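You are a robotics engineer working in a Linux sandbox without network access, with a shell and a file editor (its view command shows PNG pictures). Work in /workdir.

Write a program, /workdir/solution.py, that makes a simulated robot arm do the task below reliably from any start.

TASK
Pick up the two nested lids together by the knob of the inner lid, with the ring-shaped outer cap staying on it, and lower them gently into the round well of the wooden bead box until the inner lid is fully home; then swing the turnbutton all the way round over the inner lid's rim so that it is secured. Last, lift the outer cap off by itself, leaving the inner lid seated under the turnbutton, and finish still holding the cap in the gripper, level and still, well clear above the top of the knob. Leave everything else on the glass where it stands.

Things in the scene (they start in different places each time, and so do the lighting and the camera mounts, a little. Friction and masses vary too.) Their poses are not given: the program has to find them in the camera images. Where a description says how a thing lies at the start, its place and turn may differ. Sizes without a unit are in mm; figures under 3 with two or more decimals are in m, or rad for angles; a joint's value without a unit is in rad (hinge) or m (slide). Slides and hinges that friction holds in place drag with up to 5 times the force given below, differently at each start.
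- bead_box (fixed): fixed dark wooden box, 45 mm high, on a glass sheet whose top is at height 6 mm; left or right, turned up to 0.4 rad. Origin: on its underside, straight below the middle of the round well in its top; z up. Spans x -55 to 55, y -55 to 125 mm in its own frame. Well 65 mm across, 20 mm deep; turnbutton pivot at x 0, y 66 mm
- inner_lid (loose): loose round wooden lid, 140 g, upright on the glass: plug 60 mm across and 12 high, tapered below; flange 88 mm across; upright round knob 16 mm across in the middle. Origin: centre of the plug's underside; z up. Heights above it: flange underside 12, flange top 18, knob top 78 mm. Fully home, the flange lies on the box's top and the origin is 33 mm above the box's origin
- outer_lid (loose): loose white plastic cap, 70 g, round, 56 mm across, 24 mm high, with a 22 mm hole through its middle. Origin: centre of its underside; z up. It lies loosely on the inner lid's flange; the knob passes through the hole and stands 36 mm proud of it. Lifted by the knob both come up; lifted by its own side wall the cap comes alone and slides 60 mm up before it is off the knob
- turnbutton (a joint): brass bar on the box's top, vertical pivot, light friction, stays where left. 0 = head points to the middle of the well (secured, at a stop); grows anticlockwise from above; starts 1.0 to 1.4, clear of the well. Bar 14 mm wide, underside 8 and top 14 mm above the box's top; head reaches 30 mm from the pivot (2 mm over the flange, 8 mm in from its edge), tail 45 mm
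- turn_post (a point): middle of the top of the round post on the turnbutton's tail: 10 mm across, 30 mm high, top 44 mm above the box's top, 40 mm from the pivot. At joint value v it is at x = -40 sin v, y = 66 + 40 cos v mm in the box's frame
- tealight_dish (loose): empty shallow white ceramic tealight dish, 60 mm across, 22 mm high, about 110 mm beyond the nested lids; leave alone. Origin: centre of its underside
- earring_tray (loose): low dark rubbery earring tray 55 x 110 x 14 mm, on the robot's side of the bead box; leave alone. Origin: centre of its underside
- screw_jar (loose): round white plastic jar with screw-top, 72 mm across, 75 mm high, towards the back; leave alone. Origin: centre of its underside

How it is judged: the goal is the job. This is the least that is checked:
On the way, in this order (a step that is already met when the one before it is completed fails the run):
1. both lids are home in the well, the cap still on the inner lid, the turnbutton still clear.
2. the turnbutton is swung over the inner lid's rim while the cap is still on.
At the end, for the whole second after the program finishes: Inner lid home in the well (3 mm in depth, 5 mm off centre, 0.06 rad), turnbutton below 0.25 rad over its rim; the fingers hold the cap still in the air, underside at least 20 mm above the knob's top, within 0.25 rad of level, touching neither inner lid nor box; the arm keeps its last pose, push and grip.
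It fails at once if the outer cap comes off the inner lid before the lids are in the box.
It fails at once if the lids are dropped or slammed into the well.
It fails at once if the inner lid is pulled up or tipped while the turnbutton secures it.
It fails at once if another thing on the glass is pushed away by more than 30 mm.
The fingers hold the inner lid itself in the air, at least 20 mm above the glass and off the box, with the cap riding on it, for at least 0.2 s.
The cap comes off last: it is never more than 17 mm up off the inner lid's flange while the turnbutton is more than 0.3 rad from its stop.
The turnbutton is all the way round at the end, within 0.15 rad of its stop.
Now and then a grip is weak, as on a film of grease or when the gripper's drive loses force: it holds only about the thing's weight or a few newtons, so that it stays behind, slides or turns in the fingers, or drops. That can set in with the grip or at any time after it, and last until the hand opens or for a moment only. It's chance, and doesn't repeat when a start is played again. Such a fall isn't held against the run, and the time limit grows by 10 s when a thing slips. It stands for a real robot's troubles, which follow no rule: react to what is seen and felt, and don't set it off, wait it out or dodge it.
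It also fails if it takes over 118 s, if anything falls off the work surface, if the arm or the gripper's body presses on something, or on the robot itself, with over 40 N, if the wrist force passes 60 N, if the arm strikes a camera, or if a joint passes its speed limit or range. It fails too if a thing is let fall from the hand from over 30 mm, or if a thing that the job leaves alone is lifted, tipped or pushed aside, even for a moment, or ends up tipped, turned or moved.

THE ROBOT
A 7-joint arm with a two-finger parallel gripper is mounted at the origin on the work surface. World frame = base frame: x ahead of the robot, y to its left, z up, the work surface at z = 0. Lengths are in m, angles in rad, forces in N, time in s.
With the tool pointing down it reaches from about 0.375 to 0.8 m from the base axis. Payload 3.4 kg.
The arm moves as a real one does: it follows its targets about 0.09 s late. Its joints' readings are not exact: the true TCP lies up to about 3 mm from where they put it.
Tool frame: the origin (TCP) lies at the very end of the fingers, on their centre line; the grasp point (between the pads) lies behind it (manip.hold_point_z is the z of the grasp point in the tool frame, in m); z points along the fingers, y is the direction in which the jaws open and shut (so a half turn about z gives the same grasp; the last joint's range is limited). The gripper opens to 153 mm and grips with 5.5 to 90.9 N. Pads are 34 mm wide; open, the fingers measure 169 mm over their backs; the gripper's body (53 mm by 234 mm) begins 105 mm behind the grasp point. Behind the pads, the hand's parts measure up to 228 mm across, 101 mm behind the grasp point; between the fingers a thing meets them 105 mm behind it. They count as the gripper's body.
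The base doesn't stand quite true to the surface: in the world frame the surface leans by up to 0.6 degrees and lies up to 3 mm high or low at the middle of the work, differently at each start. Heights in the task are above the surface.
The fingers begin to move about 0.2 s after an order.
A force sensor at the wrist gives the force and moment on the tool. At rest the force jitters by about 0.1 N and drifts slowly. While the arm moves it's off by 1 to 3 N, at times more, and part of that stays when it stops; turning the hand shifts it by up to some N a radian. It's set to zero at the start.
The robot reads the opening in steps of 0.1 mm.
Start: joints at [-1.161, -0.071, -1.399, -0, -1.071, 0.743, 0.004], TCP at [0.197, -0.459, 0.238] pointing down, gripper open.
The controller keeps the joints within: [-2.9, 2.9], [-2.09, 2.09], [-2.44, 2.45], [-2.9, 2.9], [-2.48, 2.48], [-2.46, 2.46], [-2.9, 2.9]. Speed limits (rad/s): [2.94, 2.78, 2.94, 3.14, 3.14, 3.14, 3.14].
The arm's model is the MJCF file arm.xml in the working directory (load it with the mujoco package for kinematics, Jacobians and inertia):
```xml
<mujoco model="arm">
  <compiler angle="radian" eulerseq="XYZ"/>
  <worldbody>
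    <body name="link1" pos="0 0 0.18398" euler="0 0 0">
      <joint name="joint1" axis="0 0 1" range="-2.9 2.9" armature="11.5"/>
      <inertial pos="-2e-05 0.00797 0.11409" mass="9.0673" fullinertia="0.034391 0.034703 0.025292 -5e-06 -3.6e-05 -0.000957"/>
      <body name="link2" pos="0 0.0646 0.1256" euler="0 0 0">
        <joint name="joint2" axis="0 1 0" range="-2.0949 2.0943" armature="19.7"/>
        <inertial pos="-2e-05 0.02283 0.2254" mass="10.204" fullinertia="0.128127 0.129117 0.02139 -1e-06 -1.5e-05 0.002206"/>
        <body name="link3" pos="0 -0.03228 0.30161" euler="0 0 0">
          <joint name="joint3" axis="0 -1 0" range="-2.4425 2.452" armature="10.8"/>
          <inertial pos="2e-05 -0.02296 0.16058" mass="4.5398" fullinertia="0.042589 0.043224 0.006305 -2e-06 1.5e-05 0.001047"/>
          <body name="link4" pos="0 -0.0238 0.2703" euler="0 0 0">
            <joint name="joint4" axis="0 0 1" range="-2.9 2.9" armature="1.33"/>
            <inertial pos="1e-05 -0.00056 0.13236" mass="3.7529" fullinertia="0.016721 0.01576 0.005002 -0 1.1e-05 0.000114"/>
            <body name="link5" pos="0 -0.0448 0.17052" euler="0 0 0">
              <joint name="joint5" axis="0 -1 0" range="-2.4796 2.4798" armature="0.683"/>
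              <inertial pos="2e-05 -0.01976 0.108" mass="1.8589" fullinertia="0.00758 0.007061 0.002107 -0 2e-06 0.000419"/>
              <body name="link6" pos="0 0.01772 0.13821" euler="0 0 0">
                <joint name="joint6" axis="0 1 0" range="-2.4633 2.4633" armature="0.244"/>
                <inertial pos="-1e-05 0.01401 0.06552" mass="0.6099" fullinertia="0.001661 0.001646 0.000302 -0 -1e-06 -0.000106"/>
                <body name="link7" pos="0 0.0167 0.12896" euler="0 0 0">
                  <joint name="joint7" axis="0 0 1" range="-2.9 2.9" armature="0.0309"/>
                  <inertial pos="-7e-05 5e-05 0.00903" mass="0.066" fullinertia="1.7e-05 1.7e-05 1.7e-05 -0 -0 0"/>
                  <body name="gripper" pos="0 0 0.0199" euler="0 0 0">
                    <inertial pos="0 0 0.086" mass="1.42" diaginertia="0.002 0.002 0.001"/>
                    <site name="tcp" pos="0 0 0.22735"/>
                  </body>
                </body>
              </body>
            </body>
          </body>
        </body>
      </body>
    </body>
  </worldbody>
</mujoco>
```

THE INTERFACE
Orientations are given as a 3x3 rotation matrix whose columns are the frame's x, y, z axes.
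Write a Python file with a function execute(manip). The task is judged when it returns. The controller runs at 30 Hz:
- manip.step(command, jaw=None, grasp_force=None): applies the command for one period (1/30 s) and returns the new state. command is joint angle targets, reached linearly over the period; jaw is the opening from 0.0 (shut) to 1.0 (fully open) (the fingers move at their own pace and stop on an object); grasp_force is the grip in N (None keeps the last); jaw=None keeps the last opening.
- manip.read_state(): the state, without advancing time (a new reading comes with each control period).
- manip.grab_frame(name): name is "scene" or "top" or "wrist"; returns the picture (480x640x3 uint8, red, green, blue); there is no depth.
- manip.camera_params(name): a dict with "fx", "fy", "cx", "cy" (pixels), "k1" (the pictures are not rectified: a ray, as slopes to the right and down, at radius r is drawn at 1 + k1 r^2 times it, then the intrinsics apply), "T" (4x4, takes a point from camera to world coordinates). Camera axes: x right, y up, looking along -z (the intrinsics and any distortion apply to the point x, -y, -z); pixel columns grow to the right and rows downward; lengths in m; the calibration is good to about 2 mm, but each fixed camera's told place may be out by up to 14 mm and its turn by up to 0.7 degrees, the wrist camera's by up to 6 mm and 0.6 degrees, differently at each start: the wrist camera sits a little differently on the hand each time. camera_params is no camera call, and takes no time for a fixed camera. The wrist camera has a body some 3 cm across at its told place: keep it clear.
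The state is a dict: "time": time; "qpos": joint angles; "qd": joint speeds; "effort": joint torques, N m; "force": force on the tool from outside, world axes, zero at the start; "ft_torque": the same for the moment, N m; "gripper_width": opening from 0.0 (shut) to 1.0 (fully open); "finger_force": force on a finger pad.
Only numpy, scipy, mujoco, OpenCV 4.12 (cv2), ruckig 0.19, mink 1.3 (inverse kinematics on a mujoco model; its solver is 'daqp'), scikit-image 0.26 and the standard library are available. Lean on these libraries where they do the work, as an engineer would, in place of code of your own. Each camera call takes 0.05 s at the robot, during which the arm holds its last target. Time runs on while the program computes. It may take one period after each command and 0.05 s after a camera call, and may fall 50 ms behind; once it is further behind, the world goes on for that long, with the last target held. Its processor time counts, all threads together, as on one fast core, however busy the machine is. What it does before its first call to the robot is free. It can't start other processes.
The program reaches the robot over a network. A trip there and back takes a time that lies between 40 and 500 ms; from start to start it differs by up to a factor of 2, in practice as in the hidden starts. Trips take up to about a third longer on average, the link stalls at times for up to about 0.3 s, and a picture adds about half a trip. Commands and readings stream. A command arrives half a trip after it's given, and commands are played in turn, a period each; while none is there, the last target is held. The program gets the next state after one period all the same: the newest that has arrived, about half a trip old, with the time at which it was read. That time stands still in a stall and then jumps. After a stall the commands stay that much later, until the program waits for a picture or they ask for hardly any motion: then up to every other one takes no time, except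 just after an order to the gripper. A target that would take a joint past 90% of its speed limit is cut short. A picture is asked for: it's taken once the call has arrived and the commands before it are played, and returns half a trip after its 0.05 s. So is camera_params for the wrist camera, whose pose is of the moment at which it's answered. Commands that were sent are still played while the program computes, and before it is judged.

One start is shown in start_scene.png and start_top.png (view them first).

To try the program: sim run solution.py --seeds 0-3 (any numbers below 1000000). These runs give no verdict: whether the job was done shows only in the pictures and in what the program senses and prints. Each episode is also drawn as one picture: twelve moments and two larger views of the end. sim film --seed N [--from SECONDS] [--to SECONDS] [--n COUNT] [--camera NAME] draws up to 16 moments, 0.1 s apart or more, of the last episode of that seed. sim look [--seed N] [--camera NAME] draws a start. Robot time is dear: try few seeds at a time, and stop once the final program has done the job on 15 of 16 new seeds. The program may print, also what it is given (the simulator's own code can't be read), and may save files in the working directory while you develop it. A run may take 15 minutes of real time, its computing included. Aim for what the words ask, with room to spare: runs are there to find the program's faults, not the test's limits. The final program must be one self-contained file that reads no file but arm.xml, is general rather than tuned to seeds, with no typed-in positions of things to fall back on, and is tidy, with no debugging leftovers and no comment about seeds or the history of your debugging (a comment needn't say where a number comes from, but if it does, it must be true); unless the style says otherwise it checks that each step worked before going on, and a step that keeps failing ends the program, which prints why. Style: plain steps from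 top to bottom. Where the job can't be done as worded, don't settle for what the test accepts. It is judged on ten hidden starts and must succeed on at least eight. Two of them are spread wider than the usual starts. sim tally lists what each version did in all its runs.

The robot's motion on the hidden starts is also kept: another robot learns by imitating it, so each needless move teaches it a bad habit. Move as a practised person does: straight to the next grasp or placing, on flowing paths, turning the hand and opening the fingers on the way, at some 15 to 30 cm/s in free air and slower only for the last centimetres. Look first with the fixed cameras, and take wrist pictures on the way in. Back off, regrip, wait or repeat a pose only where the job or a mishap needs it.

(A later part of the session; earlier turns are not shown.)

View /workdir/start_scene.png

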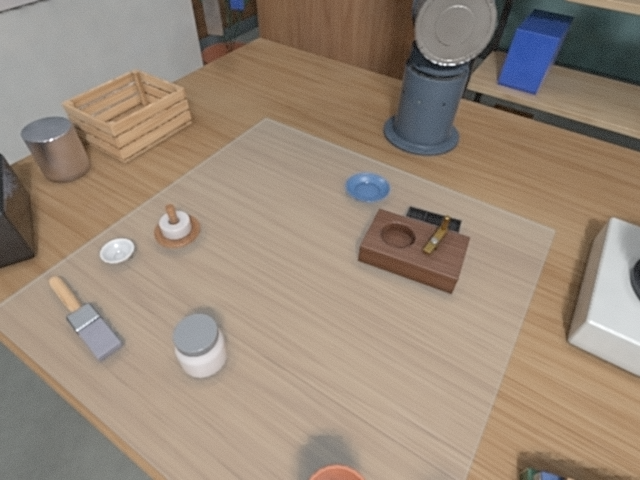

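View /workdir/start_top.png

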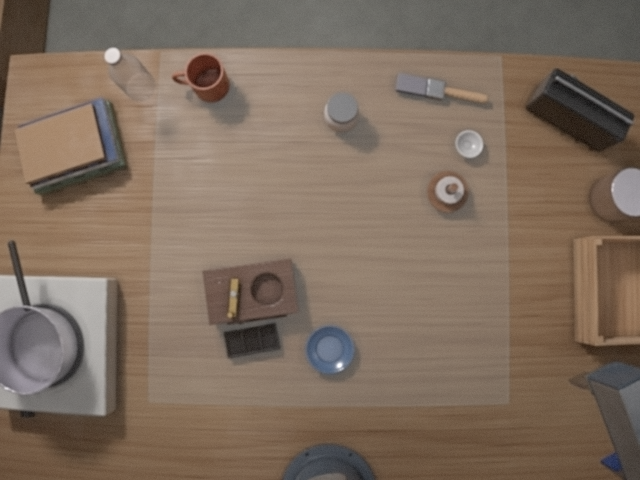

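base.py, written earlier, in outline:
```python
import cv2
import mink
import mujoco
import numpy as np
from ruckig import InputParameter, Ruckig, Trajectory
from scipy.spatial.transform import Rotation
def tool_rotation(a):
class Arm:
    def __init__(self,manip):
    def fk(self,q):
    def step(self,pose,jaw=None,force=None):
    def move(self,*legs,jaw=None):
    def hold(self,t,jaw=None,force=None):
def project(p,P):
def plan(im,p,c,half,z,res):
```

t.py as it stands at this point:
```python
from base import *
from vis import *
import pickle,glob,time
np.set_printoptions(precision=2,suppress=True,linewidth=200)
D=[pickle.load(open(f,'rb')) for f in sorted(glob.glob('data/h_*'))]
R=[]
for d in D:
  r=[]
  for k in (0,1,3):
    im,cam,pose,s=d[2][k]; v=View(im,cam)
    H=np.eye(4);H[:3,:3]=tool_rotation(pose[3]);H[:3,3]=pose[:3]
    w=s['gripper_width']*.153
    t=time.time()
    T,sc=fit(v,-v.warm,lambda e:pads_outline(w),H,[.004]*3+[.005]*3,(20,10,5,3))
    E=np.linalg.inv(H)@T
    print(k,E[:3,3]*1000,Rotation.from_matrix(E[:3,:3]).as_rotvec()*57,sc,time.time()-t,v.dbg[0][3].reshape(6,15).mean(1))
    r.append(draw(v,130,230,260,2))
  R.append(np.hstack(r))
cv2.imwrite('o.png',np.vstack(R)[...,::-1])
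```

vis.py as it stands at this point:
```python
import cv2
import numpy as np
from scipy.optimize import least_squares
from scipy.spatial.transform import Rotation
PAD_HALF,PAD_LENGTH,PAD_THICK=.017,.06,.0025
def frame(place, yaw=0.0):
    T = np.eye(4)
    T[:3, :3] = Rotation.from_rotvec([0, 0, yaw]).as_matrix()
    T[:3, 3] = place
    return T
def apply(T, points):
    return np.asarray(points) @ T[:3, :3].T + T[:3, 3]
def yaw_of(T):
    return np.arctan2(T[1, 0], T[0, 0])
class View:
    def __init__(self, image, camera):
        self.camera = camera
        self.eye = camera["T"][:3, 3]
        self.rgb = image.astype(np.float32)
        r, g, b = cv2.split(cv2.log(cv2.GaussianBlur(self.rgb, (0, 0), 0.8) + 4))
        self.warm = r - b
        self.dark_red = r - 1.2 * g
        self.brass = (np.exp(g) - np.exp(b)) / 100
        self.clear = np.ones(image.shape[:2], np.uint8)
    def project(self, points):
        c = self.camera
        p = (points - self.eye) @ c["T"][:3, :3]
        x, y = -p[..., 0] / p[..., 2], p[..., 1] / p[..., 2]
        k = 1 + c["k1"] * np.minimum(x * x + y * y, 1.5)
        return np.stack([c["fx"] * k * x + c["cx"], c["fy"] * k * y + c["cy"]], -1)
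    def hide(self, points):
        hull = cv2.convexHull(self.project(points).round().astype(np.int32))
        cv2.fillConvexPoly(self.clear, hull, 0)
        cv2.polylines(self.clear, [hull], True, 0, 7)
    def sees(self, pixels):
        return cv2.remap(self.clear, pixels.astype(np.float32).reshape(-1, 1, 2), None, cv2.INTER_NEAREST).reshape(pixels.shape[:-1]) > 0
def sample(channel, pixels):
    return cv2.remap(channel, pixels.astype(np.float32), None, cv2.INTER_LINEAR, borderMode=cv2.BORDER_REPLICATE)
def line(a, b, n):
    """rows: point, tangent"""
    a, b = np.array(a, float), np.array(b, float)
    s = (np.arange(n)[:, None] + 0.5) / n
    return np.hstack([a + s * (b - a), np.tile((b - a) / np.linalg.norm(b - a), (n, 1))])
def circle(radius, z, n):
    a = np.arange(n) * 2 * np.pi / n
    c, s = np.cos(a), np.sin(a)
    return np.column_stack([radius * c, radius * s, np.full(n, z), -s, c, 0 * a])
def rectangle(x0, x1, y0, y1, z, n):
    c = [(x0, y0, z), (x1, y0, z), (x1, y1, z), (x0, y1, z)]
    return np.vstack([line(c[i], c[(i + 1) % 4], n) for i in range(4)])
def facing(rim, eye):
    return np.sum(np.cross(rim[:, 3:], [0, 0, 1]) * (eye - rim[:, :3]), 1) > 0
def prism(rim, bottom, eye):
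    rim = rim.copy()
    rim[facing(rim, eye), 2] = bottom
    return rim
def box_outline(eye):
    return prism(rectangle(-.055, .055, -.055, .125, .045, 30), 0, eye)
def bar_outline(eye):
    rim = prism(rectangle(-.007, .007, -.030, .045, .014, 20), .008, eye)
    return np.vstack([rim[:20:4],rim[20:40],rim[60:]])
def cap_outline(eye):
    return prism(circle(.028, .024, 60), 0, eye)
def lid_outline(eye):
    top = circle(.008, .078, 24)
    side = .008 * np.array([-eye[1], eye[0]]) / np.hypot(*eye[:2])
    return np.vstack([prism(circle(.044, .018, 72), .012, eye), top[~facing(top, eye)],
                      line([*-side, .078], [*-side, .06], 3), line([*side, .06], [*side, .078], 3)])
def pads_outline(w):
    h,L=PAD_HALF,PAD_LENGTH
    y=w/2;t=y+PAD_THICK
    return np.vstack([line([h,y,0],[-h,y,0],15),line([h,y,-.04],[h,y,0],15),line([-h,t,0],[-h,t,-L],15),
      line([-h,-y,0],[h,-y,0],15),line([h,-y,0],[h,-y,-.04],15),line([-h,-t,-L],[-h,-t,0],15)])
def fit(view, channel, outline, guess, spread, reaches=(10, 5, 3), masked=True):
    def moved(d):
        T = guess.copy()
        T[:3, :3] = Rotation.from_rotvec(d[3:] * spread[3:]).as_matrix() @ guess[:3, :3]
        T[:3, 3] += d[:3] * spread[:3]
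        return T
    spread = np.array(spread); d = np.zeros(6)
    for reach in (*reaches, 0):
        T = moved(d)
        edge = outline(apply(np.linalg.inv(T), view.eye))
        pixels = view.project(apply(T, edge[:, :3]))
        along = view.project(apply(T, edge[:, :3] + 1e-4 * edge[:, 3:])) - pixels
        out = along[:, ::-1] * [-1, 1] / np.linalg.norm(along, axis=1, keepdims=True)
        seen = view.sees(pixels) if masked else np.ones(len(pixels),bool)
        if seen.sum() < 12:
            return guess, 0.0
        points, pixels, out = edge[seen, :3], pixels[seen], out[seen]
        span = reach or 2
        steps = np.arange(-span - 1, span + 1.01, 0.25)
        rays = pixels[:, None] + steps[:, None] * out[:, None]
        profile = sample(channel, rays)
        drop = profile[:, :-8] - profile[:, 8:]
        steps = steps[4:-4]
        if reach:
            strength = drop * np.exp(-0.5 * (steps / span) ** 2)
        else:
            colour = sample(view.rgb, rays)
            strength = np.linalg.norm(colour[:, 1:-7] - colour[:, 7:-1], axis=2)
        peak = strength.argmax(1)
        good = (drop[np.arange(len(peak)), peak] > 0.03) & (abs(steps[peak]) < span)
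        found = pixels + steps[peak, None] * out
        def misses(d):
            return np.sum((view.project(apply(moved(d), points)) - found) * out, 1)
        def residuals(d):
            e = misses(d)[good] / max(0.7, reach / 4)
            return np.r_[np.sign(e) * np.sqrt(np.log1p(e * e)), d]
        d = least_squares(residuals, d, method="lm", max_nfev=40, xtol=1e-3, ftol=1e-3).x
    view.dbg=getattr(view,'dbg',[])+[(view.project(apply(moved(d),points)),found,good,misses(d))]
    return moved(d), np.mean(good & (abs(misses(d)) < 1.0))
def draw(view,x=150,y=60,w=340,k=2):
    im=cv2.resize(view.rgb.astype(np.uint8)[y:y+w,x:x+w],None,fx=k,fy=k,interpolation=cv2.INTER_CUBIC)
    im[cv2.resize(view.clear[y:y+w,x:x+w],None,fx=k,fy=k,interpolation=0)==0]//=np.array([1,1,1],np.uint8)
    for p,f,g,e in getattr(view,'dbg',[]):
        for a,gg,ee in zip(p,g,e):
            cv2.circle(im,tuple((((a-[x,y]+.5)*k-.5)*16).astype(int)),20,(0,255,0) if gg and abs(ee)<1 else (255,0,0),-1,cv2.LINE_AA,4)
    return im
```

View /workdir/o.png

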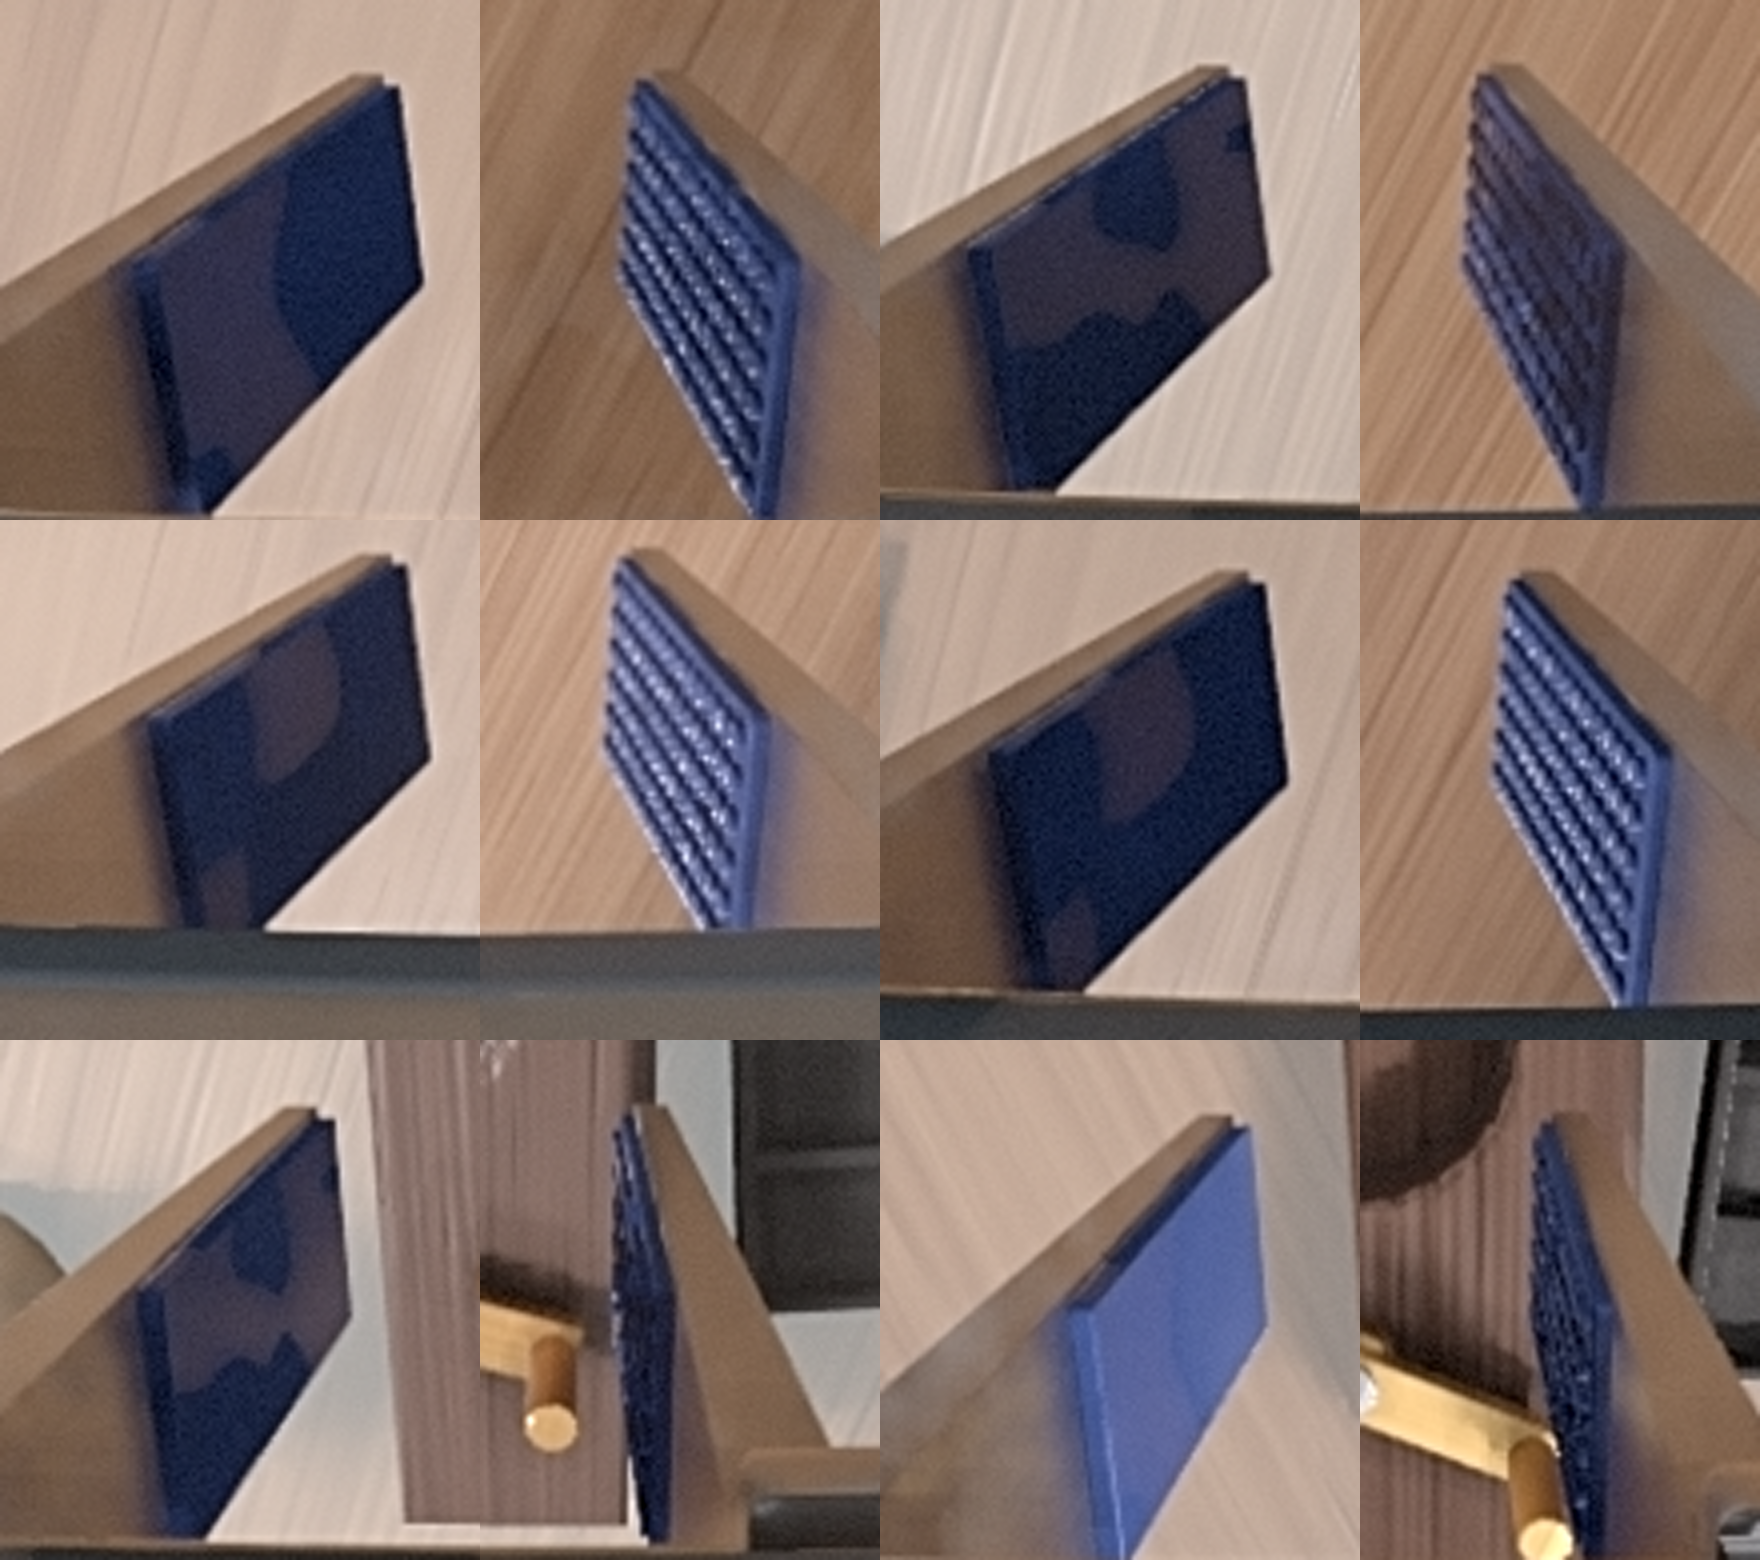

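```bash
cd /workdir; cat > t.py <<'E'
from base import *
from vis import *
import pickle,glob,time
np.set_printoptions(precision=2,suppress=True,linewidth=200)
P=[pickle.load(open(f,'rb')) for f in sorted(glob.glob('data/p_*'))]
A=Arm.__new__(Arm)
def po(w,g):
    h,z,dy,th=g;y=w/2+dy;t=y+th;L=.055
    return np.vstack([line([h,y,z],[-h,y,z],15),line([h,y,-.045],[h,y,z],15),line([-h,t,z],[-h,t,-L],15),
      line([-h,-y,z],[h,-y,z],15),line([h,-y,z],[h,-y,-.045],15),line([-h,-t,-L],[-h,-t,z],15)])
for g in ([.016,0,0,.0025],[.0155,0,0,.0025],[.0155,-.001,0,.0025],[.015,-.001,0,.003]):
  O=[];r=[]
  for d in P:
    v=View(d['wrist'],d['wrist_p']);H=A.fk(d['s']['qpos']);w=d['s']['gripper_width']*.153
    T,sc=fit(v,-v.warm,lambda e:po(w,g),H,[.004]*3+[.005]*3,(20,10,5,3))
    E=np.linalg.inv(H)@T
    O.append(np.r_[E[:3,3]*1000,Rotation.from_matrix(E[:3,:3]).as_rotvec()*57,sc,np.median(v.dbg[0][3].reshape(6,15),1)])
    r.append(draw(v,40,0,460,2)[460:800])
  O=np.array(O);print(g);print(O.mean(0));print(O.std(0))
print(O)
cv2.imwrite('o.png',np.vstack([np.hstack(r[i:i+2]) for i in (0,2,4,6)])[...,::-1])
E
python t.py
```

View /workdir/o.png

```text
[0.016, 0, 0, 0.0025]
[ 1.49 -0.09 -2.66  0.12  0.01  0.24  0.65 -0.18  0.14 -0.39  0.45  1.38  0.43]
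[2.53 2.15 2.74 0.2  0.11 0.23 0.09 0.46 0.49 0.51 0.34 0.62 0.61]
[0.0155, 0, 0, 0.0025]
[ 1.31 -0.22 -2.48  0.06 -0.02  0.02  0.63  0.12  0.02 -1.59  0.37  1.17  0.72]
[2.54 2.23 2.66 0.16 0.08 0.16 0.07 0.35 0.51 0.86 0.62 0.32 0.84]
[0.0155, -0.001, 0, 0.0025]
[ 1.33 -0.22 -1.48  0.02 -0.01  0.03  0.63  0.05  0.03 -1.66  0.41  1.1   0.52]
[2.54 2.23 2.68 0.17 0.07 0.16 0.08 0.27 0.55 0.82 0.59 0.39 0.66]
[0.015, -0.001, 0, 0.003]
[ 1.56 -0.29 -1.48  0.01 -0.02 -0.07  0.69  0.16 -0.02 -2.39  0.25  0.8   0.37]
[2.51 2.24 2.6  0.16 0.07 0.17 0.08 0.52 0.23 1.16 0.56 0.29 0.18]
[[ 3.62 -2.   -4.4  -0.12 -0.03 -0.14  0.74  0.08 -0.08 -3.02 -0.05  0.64  0.45]
 [ 2.77  3.89 -2.2  -0.16  0.11 -0.25  0.78 -0.01 -0.23 -0.86 -0.17  0.47  0.36]
 [-0.83 -0.32  3.13 -0.12 -0.04 -0.41  0.66 -0.01 -0.07 -3.15 -0.17  0.92  0.41]
 [ 0.17 -0.28 -4.44 -0.11  0.04 -0.09  0.6  -0.04  0.07 -3.24  0.76  1.19  0.2 ]
 [ 4.47 -1.42 -0.17  0.22 -0.1   0.1   0.72 -0.05  0.08 -3.16  0.28  0.81  0.52]
 [-4.32 -1.66  1.1   0.15 -0.1   0.    0.64  0.06 -0.11 -1.4  -0.01  1.    0.69]
 [ 0.77 -1.9  -5.6  -0.19  0.06 -0.25  0.8   0.   -0.05 -3.   -0.07  0.19  0.15]
 [ 1.66  0.72 -3.5  -0.06  0.01  0.06  0.79 -0.03  0.66  0.48  0.46  1.17 -0.02]
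 [ 1.82  1.59 -2.21  0.2   0.01  0.19  0.68  0.06  0.   -3.05  1.88  0.71  0.33]
 [-0.05 -3.09 -1.4   0.17 -0.07  0.06  0.52  1.89 -0.26 -3.17 -0.11  0.55  0.41]
 [ 3.71  3.7   0.95 -0.06 -0.03 -0.14  0.66  0.08 -0.22 -1.96  0.16  1.14  0.38]
 [ 4.92 -2.66  0.96  0.24 -0.15  0.06  0.69 -0.06 -0.03 -3.16  0.01  0.79  0.5 ]]
```

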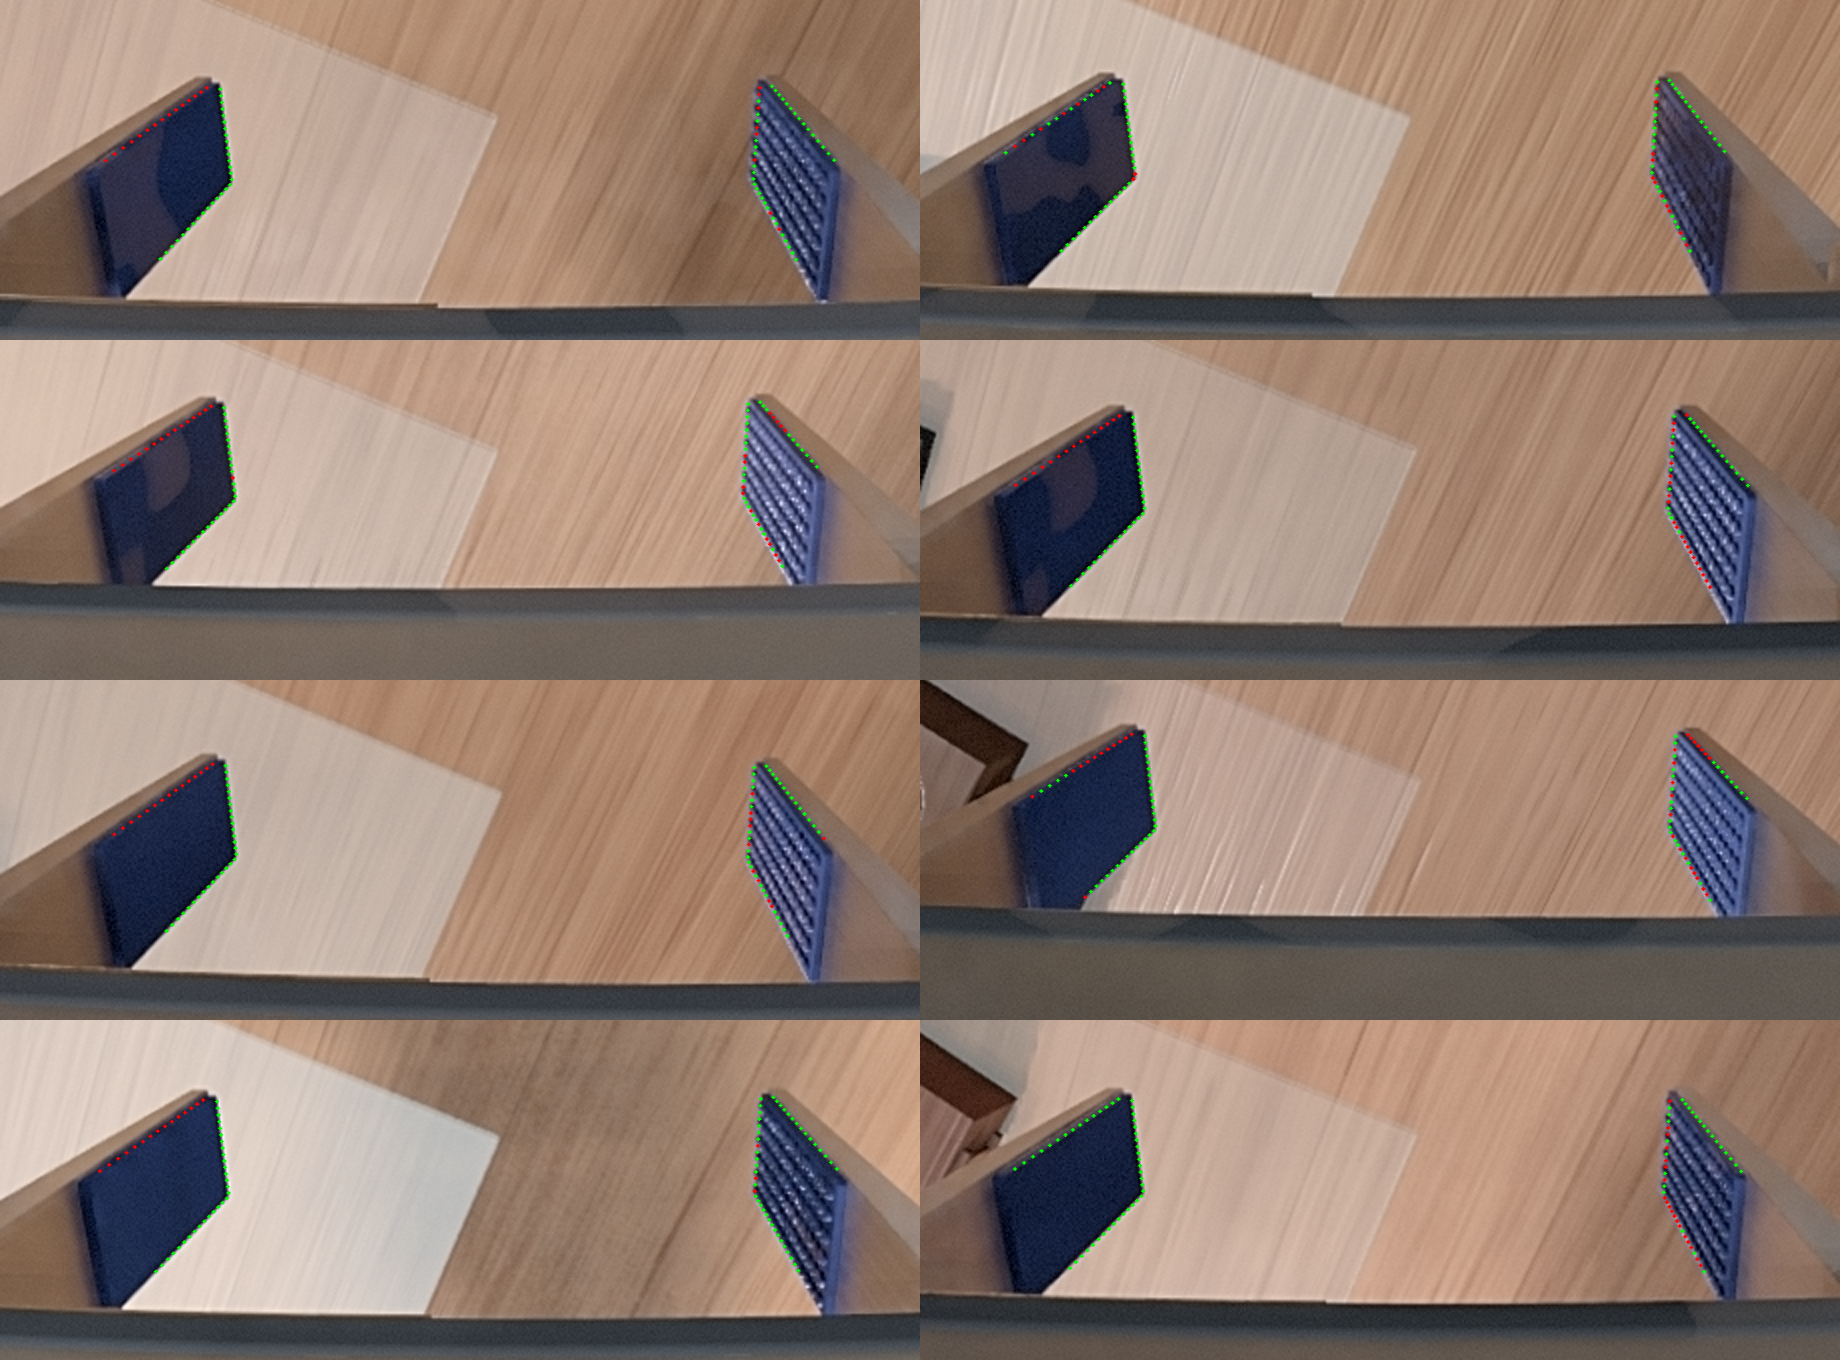

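```bash
cd /workdir; sed -i 's/for reach in (\*reaches, 0):/for reach in reaches:/; s/reaches=(10, 5, 3)/reaches=(10, 5, 3, 0)/' vis.py
cat > t.py <<'E'
from base import *
from vis import *
import pickle,glob,time
np.set_printoptions(precision=2,suppress=True,linewidth=200)
P=[pickle.load(open(f,'rb')) for f in sorted(glob.glob('data/p_*'))]
D=[pickle.load(open(f,'rb')) for f in sorted(glob.glob('data/h_*'))]
A=Arm.__new__(Arm)
def po(w,g):
    h,z,dy,th=g;y=w/2+dy;t=y+th;L=.055
    return np.vstack([line([h,y,z],[-h,y,z],15),line([h,y,-.04],[h,y,z],15),line([-h,t,z],[-h,t,-L],15),
      line([-h,-y,z],[h,-y,z],15),line([h,-y,z],[h,-y,-.04],15),line([-h,-t,-L],[-h,-t,z],15)])
def cal(d,g):
    v=View(d['wrist'],d['wrist_p']);H=A.fk(d['s']['qpos']);w=d['s']['gripper_width']*.153
    T,sc=fit(v,cv2.GaussianBlur(v.rgb[...,2]-v.rgb[...,0],(0,0),.8)/100,lambda e:po(w,g),H,[.004]*3+[.003]*3,(20,10,5,3,3))
    return np.linalg.inv(H)@T,sc,v
for g in ([.016,0,0,.0025],[.0155,-.001,0,.002],[.016,-.001,0,.002],[.015,-.001,0,.003],[.0155,-.001,0,.0025]):
  O=[]
  for d in P:
    E,sc,v=cal(d,g)
    O.append(np.r_[E[:3,3]*1000,Rotation.from_matrix(E[:3,:3]).as_rotvec()*57,sc,np.median(v.dbg[0][3].reshape(6,15),1)])
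  O=np.array(O);print(g);print(O.mean(0));print(O.std(0))
print(O)
R=[]
for d in D:
  p=[p for p in P if np.allclose(p['top_p']['T'],d[1]['T'])][0]
  E,_,_=cal(p,g);r=[];print()
  for k in range(5):
    im,cam,pose,s=d[2][k]
    H=np.eye(4);H[:3,:3]=tool_rotation(pose[3]);H[:3,3]=pose[:3]
    X=np.linalg.inv(H)@cam['T'];H=A.fk(s['qpos'])
    v=View(im,dict(cam,T=H@np.linalg.inv(E)@X));w=s['gripper_width']*.153
    v.clear[345:]=0
    for sg in(1,-1): v.hide(apply(H,[[x,sg*(w/2+y),z] for x in(-.017,.017) for y,z in((0,0),(.008,0),(0,-.1),(.02,-.1))]))
    t=time.time()
    if k==0: T,sc=fit(v,v.warm,lid_outline,frame([*d[4][:2],.006]),[.015,.015,.005,.01,.01,1e-6],(25,12,6,3,0));T2,s2=fit(v,-v.warm,cap_outline,T@frame([0,0,.018]),[.002,.002,.001,.005,.005,1e-6],(6,3,0));print('cap',(T2-T)[:3,3]*1e3,s2)
    else:
      T,sc=fit(v,v.dark_red,box_outline,frame([*d[5][:2],.006],d[6]),[.015,.015,.005,.005,.005,.05],(25,12,6,3,0))
      B,s2=fit(v,v.brass,bar_outline,T@frame([0,.066,.045],1.2),[.0005]*3+[1e-4,1e-4,.3],(10,5,3,0))
      print('   bar',yaw_of(B)-yaw_of(T),s2)
    print(k,T[:3,3]*1e3,T[:2,2]*57,yaw_of(T),sc,time.time()-t)
    if k<4:r.append(draw(v,110,30,340,2)[::1])
  R.append(np.hstack([r[0],r[2],r[3]]))
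cv2.imwrite('o.png',np.vstack(R)[...,::-1])
E
python t.py
```

View /workdir/o.png

```text
[0.016, 0, 0, 0.0025]
[ 1.26  0.14 -2.23  0.04 -0.05  0.03  1.   -0.02  0.29  0.17  0.01  0.4   0.35]
[2.47 2.2  2.54 0.13 0.02 0.16 0.01 0.05 0.09 0.15 0.06 0.14 0.16]
[0.0155, -0.001, 0, 0.002]
[ 0.9   0.12 -1.2   0.01  0.05 -0.01  1.    0.   -0.39 -0.29 -0.02 -0.18 -0.13]
[2.45 2.19 2.53 0.14 0.03 0.16 0.   0.04 0.16 0.15 0.13 0.15 0.11]
[0.016, -0.001, 0, 0.002]
[ 0.99  0.13 -1.2   0.02 -0.03  0.    1.    0.01  0.09  0.06 -0.01  0.15  0.16]
[2.47 2.2  2.55 0.14 0.03 0.16 0.01 0.02 0.1  0.16 0.11 0.15 0.21]
[0.015, -0.001, 0, 0.003]
[ 1.3   0.17 -1.19  0.06  0.05  0.05  0.98  0.   -0.63 -0.49  0.03 -0.14 -0.06]
[2.46 2.2  2.53 0.13 0.03 0.15 0.03 0.03 0.19 0.2  0.12 0.15 0.13]
[0.0155, -0.001, 0, 0.0025]
[ 1.15  0.14 -1.2   0.04  0.03  0.02  1.   -0.   -0.22 -0.23 -0.03  0.02  0.06]
[2.46 2.2  2.52 0.13 0.03 0.16 0.   0.02 0.17 0.14 0.11 0.08 0.13]
[[ 3.18 -1.25 -2.98 -0.16  0.07 -0.2   1.    0.01 -0.48 -0.26 -0.24 -0.02  0.02]
 [ 2.26  4.16 -2.22 -0.04  0.03 -0.09  1.   -0.01 -0.32 -0.18 -0.24 -0.01  0.01]
 [-1.05 -0.01  3.27 -0.07  0.07 -0.14  1.   -0.02 -0.45 -0.29  0.   -0.03  0.04]
 [-0.29  0.24 -3.85 -0.07  0.03 -0.01  1.   -0.04 -0.23 -0.27  0.02  0.   -0.01]
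 [ 4.12 -1.03  0.07  0.21 -0.02  0.24  1.    0.01 -0.26 -0.24  0.01  0.02 -0.02]
 [-4.52 -1.34  1.26  0.14  0.01  0.19  1.   -0.02 -0.21 -0.32 -0.05  0.03  0.19]
 [ 0.32 -1.63 -5.62 -0.04  0.06 -0.11  1.    0.01 -0.21 -0.29 -0.03 -0.02  0.01]
 [ 1.06  1.38 -2.55  0.    0.01 -0.08  1.   -0.02  0.2   0.06  0.01  0.26  0.26]
 [ 1.24  1.85 -2.27  0.22  0.02  0.27  1.    0.01 -0.02 -0.23  0.18 -0.   -0.01]
 [-0.34 -2.51 -2.36  0.15 -0.03  0.11  0.99  0.01 -0.23 -0.52  0.01  0.04  0.21]
 [ 3.28  4.14  1.5  -0.09  0.05 -0.13  1.    0.02 -0.23 -0.01  0.01 -0.03 -0.21]
 [ 4.58 -2.28  1.31  0.22  0.03  0.2   1.    0.02 -0.26 -0.25  0.01  0.05  0.19]]

cap [ 0.53  0.25 17.18] 0.9814814814814815
0 [549.4   93.52   2.17] [0.86 0.08] -1.0482319342636913e-05 0.9397590361445783 0.02028489112854004
   bar 1.2468841819286665 0.6333333333333333
1 [ 580.34 -151.74    4.65] [ 0.08 -0.06] 0.3595891903453599 0.8315789473684211 0.022228240966796875
   bar 1.1999997620086262 0.0
2 [ 571.75 -131.88   11.11] [ 0.03 -0.04] 0.3545778257144491 0.4537037037037037 0.020498275756835938
   bar 1.2859655185731442 0.4
3 [ 578.07 -153.3    14.72] [-0.01 -0.03] 0.34997709979932073 0.9411764705882353 0.022716045379638672
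   bar 1.3112589063978974 0.5294117647058824
4 [ 578.52 -153.56   14.84] [ 0.01 -0.08] 0.3551629129385507 0.8918918918918919 0.02238917350769043

cap [-0.23  0.48 17.45] 0.9259259259259259
0 [ 667.39 -127.31    3.54] [-0.1 -0.2] -3.262641624983339e-06 0.8607594936708861 0.020677566528320312
   bar 1.1999999026978074 0.0
1 [600.72 158.72   9.04] [-0.02 -0.04] -0.3950011644623617 0.9024390243902439 0.013246536254882812
   bar 1.1527525708590214 0.9024390243902439
2 [600.8  158.66   9.86] [ 0.03 -0.14] -0.39627940667628936 0.8666666666666667 0.021382570266723633
   bar 1.1495391667436898 0.6551724137931034
3 [599.28 160.77  18.44] [-0.    0.01] -0.39861911631494285 0.9375 0.02458930015563965
   bar 1.2000000121223535 0.0
4 [599.39 160.76  18.73] [-0.01 -0.02] -0.3923358270542622 0.9402985074626866 0.013608694076538086

cap [-0.12  0.4  17.23] 0.8846153846153846
0 [ 487.96 -105.72    1.82] [ 0.16 -0.31] 7.774712817918158e-06 0.9629629629629629 0.01840806007385254
   bar 1.3223768309499615 0.5789473684210527
1 [600.05 189.32   5.71] [-0.01 -0.1 ] -0.3339397404979886 0.9024390243902439 0.022172212600708008
   bar 1.3696257396456741 0.9285714285714286
2 [601.09 189.53   6.7 ] [ 0.02 -0.01] -0.33415207282150183 0.8598130841121495 0.021596908569335938
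   bar 1.3669534648661028 0.6666666666666666
3 [599.1  191.92  15.48] [-0.01 -0.  ] -0.3328895136467666 0.9393939393939394 0.02328205108642578
   bar 1.3749371047243504 0.9166666666666666
4 [599.23 191.95  15.77] [-0.02 -0.04] -0.3316957325277092 0.9253731343283582 0.021192073822021484
```

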